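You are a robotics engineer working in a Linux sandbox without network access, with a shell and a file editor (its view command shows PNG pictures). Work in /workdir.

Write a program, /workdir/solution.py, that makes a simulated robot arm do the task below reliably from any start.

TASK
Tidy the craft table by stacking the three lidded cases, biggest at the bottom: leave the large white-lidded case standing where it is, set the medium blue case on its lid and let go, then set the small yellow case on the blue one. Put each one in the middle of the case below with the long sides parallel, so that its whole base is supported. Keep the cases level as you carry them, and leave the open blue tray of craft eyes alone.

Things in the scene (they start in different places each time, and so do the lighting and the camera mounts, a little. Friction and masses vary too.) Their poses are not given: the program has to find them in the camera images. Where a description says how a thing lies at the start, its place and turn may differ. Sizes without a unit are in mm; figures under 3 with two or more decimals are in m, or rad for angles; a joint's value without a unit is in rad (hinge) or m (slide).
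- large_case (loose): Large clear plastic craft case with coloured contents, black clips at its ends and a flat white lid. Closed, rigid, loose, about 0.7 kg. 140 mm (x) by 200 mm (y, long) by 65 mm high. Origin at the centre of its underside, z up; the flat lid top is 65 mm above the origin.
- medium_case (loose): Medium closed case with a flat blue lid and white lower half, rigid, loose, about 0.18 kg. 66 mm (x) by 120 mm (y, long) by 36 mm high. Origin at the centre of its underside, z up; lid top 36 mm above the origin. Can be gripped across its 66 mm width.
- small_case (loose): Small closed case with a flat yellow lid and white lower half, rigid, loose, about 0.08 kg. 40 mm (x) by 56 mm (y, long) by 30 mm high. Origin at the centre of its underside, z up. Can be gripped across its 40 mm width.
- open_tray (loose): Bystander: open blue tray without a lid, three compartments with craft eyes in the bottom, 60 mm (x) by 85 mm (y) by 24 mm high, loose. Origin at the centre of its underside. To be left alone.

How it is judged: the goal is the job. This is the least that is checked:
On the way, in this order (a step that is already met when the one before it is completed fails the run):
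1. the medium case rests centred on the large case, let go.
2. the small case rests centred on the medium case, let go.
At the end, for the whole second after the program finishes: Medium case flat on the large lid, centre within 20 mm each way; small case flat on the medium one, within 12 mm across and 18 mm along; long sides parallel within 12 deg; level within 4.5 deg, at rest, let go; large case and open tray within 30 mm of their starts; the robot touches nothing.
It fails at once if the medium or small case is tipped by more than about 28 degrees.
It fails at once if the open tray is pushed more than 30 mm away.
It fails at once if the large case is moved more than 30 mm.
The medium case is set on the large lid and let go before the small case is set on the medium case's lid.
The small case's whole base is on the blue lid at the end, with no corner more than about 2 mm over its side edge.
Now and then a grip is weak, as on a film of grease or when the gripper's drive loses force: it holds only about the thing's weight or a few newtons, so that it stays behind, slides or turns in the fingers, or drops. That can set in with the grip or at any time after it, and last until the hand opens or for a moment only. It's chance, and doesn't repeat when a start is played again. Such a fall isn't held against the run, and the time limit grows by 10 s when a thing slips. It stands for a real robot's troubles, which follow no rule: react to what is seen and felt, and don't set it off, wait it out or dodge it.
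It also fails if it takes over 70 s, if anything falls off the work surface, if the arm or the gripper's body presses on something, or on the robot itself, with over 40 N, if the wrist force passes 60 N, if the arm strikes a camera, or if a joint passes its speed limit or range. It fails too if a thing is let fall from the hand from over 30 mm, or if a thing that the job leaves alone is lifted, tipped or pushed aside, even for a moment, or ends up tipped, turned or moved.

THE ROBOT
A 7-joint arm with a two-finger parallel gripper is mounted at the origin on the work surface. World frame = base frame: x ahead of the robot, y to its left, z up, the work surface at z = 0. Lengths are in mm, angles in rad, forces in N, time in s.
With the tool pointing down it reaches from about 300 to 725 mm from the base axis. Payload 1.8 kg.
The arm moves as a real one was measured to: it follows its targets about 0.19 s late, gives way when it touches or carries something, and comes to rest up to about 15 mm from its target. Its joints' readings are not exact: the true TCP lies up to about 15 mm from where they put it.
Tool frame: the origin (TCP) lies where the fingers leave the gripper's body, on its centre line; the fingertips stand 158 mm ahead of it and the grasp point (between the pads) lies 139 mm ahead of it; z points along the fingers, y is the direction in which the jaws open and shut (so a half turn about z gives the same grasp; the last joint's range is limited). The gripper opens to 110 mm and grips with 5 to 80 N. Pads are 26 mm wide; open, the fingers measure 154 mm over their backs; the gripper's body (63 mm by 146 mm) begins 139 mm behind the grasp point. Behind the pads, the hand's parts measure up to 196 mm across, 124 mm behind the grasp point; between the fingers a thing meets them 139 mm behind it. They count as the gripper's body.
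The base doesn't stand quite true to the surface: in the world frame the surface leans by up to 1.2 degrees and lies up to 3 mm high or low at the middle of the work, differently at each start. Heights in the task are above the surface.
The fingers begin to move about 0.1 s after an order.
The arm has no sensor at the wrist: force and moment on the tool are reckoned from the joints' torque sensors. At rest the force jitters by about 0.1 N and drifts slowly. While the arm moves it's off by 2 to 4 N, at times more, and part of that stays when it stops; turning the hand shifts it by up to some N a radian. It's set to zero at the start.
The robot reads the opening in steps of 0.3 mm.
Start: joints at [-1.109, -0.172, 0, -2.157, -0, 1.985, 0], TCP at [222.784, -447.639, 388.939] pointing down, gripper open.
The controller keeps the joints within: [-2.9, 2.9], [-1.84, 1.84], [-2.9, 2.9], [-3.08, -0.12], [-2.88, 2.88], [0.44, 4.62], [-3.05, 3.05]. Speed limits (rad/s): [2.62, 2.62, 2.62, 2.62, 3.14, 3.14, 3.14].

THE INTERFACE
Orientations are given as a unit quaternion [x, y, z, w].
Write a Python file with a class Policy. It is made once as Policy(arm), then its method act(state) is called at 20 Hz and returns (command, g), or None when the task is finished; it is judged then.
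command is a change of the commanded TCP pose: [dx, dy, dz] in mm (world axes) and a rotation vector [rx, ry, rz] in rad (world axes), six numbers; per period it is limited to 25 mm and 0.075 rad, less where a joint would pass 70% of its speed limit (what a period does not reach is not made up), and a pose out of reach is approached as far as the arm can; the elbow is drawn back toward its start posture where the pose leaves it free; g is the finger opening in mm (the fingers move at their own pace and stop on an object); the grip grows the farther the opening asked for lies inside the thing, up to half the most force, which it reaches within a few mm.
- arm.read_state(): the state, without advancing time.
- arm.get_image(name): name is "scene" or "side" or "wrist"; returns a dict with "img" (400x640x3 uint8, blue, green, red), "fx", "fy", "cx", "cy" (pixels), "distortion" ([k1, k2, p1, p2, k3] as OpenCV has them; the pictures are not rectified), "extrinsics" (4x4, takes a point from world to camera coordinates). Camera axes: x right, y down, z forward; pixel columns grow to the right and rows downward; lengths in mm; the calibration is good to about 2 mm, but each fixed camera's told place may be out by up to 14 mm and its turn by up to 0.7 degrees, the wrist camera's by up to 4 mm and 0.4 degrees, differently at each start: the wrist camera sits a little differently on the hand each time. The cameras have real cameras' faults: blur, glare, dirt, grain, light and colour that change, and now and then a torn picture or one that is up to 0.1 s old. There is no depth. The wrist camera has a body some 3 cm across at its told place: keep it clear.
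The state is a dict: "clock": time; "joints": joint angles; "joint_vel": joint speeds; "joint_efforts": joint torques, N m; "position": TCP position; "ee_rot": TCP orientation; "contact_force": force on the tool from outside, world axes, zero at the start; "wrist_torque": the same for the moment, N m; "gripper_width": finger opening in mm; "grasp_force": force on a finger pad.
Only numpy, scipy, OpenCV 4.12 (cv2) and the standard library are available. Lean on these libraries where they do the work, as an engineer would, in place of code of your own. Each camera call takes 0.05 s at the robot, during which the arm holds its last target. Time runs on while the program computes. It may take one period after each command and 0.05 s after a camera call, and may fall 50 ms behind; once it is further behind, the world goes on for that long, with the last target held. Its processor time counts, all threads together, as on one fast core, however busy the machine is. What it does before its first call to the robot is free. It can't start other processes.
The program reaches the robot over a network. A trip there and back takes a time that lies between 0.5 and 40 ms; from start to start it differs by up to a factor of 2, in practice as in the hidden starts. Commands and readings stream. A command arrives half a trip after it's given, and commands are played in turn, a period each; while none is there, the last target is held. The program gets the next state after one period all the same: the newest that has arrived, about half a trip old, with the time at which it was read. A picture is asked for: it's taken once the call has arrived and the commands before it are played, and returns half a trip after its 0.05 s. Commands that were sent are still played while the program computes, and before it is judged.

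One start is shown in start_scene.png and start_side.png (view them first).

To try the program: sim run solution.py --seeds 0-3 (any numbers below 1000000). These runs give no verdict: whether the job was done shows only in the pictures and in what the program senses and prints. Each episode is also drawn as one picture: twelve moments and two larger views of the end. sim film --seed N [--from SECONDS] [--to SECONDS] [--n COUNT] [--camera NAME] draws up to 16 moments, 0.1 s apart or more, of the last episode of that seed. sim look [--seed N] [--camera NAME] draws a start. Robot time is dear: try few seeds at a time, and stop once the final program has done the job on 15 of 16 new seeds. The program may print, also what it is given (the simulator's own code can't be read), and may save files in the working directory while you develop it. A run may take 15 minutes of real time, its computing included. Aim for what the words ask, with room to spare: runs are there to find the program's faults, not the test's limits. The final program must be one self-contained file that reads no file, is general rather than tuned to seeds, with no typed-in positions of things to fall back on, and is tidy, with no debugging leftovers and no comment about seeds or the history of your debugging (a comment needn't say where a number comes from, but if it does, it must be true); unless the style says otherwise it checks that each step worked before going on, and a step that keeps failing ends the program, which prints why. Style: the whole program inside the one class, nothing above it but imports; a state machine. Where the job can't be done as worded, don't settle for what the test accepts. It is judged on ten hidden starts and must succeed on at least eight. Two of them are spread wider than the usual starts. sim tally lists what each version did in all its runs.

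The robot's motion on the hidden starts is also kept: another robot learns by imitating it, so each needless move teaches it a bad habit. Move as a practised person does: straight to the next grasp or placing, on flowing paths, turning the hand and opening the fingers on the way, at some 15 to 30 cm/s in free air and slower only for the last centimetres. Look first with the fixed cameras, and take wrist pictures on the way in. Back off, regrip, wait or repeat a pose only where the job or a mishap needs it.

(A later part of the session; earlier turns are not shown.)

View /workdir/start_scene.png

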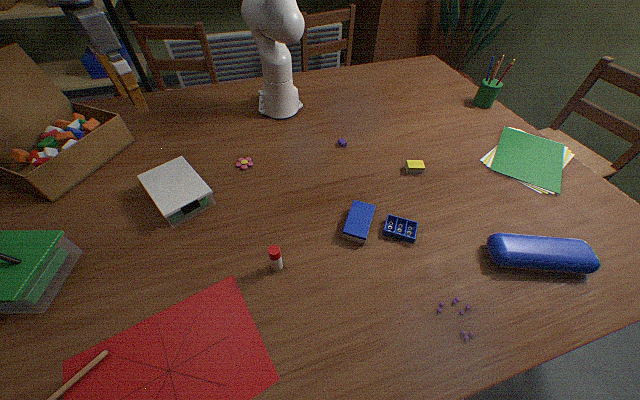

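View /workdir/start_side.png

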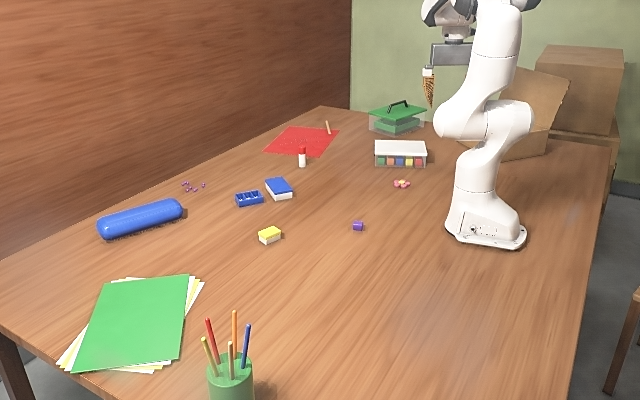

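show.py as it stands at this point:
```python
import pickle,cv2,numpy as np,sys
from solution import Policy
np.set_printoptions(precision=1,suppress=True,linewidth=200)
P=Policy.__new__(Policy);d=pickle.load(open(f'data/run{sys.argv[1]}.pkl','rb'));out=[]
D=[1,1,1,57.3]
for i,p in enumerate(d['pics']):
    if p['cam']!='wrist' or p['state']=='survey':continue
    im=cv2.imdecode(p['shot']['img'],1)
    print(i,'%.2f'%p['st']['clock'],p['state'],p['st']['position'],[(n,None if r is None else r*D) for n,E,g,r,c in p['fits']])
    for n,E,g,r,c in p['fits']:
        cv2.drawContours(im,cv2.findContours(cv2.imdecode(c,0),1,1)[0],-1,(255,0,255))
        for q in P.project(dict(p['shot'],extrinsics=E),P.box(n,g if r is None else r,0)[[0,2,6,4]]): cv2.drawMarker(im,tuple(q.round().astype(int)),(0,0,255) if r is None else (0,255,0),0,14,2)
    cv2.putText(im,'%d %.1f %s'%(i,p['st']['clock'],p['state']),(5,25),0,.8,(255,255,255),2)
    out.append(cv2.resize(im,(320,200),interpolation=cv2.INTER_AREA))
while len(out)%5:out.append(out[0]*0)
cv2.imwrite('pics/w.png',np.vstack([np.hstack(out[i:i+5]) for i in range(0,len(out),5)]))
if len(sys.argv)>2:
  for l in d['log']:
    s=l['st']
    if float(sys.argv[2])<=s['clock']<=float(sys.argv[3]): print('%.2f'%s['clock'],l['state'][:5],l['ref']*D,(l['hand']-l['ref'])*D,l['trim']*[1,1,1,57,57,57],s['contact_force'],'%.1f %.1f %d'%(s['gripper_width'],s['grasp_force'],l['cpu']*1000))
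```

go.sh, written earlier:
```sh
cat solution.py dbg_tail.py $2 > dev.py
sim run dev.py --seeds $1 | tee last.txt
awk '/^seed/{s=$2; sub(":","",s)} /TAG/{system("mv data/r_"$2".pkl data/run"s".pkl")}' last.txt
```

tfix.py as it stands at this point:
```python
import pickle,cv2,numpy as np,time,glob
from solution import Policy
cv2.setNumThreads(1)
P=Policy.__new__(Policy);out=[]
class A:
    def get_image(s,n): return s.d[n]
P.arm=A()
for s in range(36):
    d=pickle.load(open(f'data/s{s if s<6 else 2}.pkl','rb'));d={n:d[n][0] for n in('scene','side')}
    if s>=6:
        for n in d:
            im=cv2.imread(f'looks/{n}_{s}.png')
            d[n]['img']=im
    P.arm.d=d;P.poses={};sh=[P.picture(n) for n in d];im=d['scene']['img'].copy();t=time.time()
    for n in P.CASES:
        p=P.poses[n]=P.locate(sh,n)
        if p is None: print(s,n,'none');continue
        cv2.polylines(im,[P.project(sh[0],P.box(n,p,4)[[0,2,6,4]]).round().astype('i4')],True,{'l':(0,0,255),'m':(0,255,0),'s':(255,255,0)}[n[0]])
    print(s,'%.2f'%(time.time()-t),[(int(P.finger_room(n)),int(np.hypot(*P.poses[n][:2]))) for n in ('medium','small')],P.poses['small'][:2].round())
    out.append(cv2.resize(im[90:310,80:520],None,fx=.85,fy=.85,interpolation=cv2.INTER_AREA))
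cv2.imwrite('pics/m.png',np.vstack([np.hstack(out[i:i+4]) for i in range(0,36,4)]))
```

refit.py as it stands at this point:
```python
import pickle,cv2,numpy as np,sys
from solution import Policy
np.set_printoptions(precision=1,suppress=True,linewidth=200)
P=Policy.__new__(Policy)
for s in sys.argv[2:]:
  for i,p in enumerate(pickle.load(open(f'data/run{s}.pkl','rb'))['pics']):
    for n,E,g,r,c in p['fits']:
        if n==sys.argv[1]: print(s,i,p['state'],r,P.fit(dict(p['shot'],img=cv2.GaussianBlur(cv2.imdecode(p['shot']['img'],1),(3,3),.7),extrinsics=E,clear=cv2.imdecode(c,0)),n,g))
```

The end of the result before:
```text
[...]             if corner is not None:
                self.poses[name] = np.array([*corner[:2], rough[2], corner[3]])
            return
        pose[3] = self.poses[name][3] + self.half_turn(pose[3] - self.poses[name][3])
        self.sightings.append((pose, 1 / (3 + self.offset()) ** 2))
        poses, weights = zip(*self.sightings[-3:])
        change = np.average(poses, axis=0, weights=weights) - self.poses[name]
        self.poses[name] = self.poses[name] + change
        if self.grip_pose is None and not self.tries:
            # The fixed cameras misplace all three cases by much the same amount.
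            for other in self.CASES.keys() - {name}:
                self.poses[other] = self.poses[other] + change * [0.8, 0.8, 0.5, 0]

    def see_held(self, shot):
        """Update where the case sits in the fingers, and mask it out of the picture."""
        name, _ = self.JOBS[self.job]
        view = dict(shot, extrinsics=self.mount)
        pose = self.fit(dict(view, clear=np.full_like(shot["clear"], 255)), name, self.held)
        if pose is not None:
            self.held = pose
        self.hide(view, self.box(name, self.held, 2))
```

```bash
cd /workdir; for s in $(seq 36 83); do for c in scene side; do f=$(sim look --seed $s --camera $c | awk '{print $2}'); mv $f looks/${c}_$s.png; done; done
sed -i '/finger_room/d; s/for s in range(36)/for s in range(36,84)/; s/fx=.85,fy=.85/fx=.62,fy=.62/; s/out\[i:i+4\]) for i in range(0,36,4)/out[i:i+6]) for i in range(0,48,6)/; s/}\[n\[0\]\])/}[n[0]],2)/' tfix.py; python3 tfix.py
python3 - <<'E'
import pickle,cv2,numpy as np
m=cv2.imread('pics/m.png');im=np.full((600,m.shape[1],3),255,'u1')
for k,s in enumerate(range(100,104)):
    L=pickle.load(open(f'data/run{s}.pkl','rb'))['log'];t=np.array([l['st']['clock'] for l in L]);H=np.array([l['hand'] for l in L])
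    v=np.linalg.norm(np.gradient(H[:,:3],t,axis=0),axis=1)
    for y,c in((v*0,(0,0,0)),(v*.4,(255,0,0)),((H[:,2]-158)*.6,(0,0,255))): cv2.polylines(im,[np.c_[t*70,145+150*k-y].astype('i4')],False,c)
cv2.imwrite('pics/m.png',np.vstack([m,im]))
E
```

View /workdir/pics/m.png

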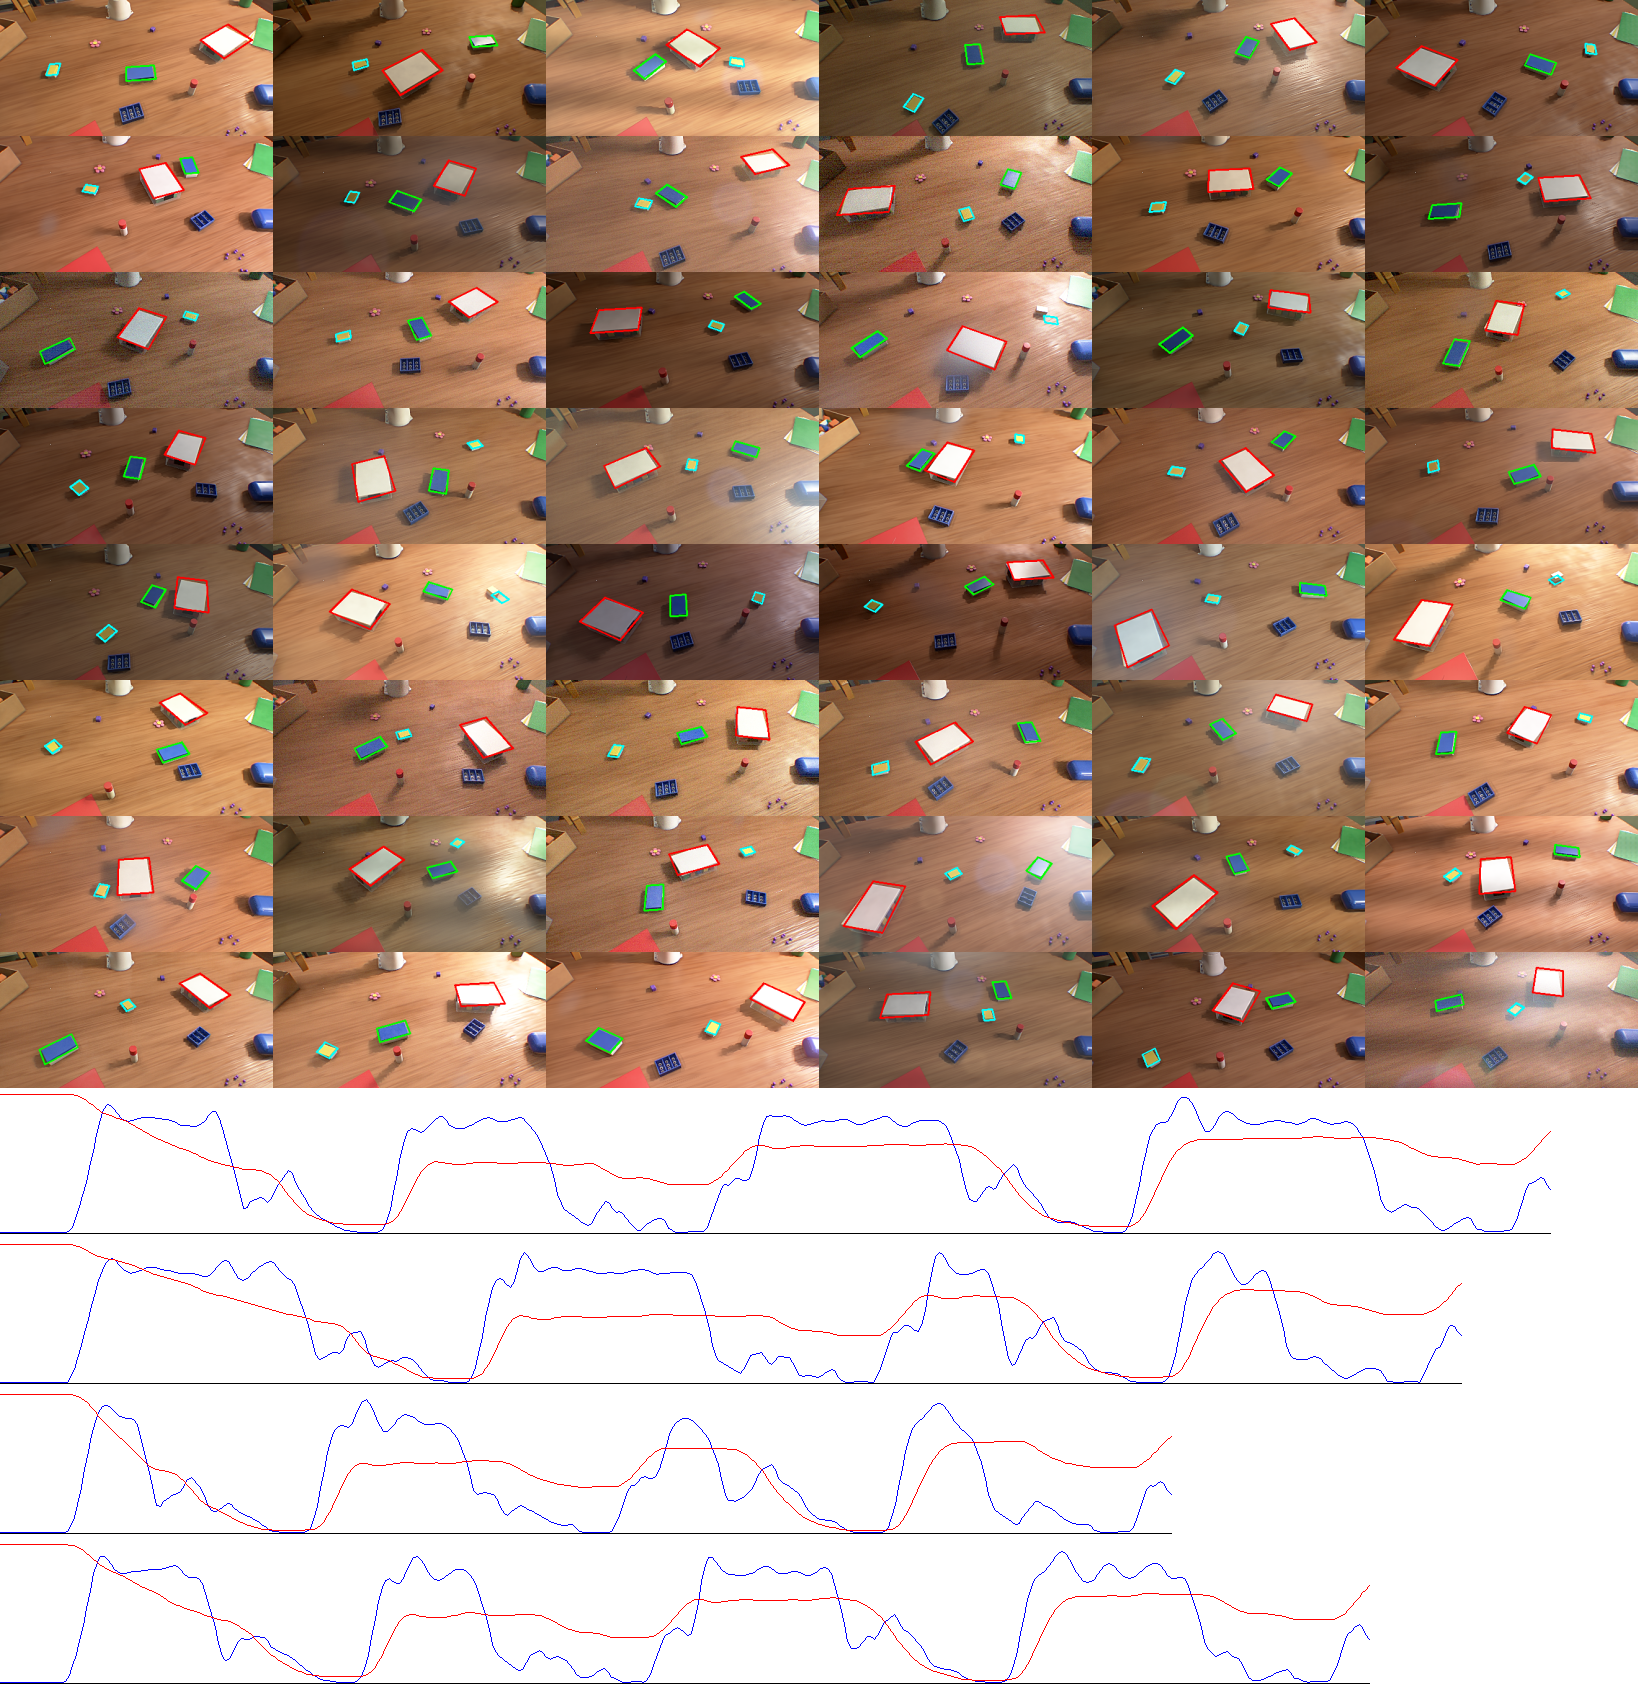

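```bash
cd /workdir; for s in 51 37 57 66; do bash go.sh $s | grep -v -E 'TAG|1 run'; done; for s in 57 66; do python3 show.py $s >/dev/null; cp pics/w.png pics/w$s.png; done; python3 -c "
import cv2,numpy as np
cv2.imwrite('pics/w.png',np.vstack([cv2.imread(f'pics/w{s}.png')[:400] for s in (57,66)]))"
```

View /workdir/pics/w.png

```text
seed 51: ran (20.19 s, 0.76 s of it while the program computed)
  peaks (forces smoothed over 0.04 s; joint_speed as a share of its limit): {'wrist_N': 4.68, 'joint_speed': 0.26}
  printed:
    Trying again: the grip on the medium case has gone weak.
    rel [ 2.1 -1.6 36.7 -0.4] True
    rel [ 2.3  0.  28.3  0.1] True
    The cases are stacked.
     reac@0.0 grip@3.3 carr@3.6 put_@3.9 reop@4.2 grip@4.5 carr@4.8 set_@8.4 rele@9.0 with@9.3 reac@9.6 grip@13.4 carr@13.7 set_@17.1 rele@17.7 with@18.0 fini@18.3 done@18.7
    q [-1.1 -0.2 -0.1 -2.2 -0.1  2.  -0.8] [ 0.6  0.7  0.3 -1.4  0.   2.4  0.5] tilt 1.1 nofit [('carry', 'large'), ('carry', 'large'), ('carry', 'medium')]
seed 51 drawn, picture: /workdir/pics/film_24_51.png
seed 37: ran (21.46 s, 0.82 s of it while the program computed)
  peaks (forces smoothed over 0.04 s; joint_speed as a share of its limit): {'wrist_N': 6.52, 'joint_speed': 0.41}
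  printed:
    rel [-0.4 -1.9 38.9 -0.2] True
    rel [-1.5 -3.6 29.2 -1. ] True
    The cases are stacked.
     reac@0.0 grip@5.8 carr@6.1 set_@9.8 rele@10.2 with@10.5 reac@10.8 grip@15.6 carr@15.9 set_@18.4 rele@18.9 with@19.1 fini@19.5 done@19.9
    q [-1.1 -0.6 -0.2 -2.7 -0.2  2.  -2. ] [ 0.5  0.5  0.4 -1.9  0.1  2.5  1.2] tilt 1.5 nofit [('carry', 'large'), ('carry', 'large')]
seed 37 drawn, picture: /workdir/pics/film_25_37.png
seed 57: ran (18.28 s, 0.66 s of it while the program computed)
  peaks (forces smoothed over 0.04 s; joint_speed as a share of its limit): {'wrist_N': 6.24, 'joint_speed': 0.23}
  printed:
    rel [-1.9 -0.1 35.3 -0.1] True
    rel [ 1.1 -0.3 29.5 -0.4] True
    The cases are stacked.
     reac@0.0 grip@3.7 carr@4.0 set_@6.3 rele@6.9 with@7.2 reac@7.5 grip@11.5 carr@11.8 set_@15.1 rele@15.7 with@16.0 fini@16.3 done@16.8
    q [-1.1 -0.3 -0.3 -2.5 -0.1  2.  -0.1] [ 0.5  0.2  0.5 -2.2  0.1  2.6  1.2] tilt 1.2 nofit [('reach', 'small')]
seed 57 drawn, picture: /workdir/pics/film_26_57.png
seed 66: ran (22.42 s, 0.77 s of it while the program computed)
  peaks (forces smoothed over 0.04 s; joint_speed as a share of its limit): {'wrist_N': 4.29, 'joint_speed': 0.42}
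  printed:
    rel [ 2.4  0.5 37.6  0.7] True
    Trying again: the grip on the small case has gone weak.
    rel [ 2.2 -1.  28.5  0.2] True
    The cases are stacked.
     reac@0.0 grip@5.2 carr@5.5 set_@8.6 rele@8.9 with@9.2 reac@9.5 grip@14.0 carr@14.3 put_@14.6 reop@14.9 grip@15.2 carr@15.5 set_@19.3 rele@19.9 with@20.1 fini@20.4 done@21.0
    q [-1.1 -0.4 -0.5 -2.6 -0.2  2.  -1.3] [ 0.4  0.5  0.5 -1.8  0.2  2.4  1.8] tilt 1.7 nofit [('reach', 'medium')]
seed 66 drawn, picture: /workdir/pics/film_27_66.png
```

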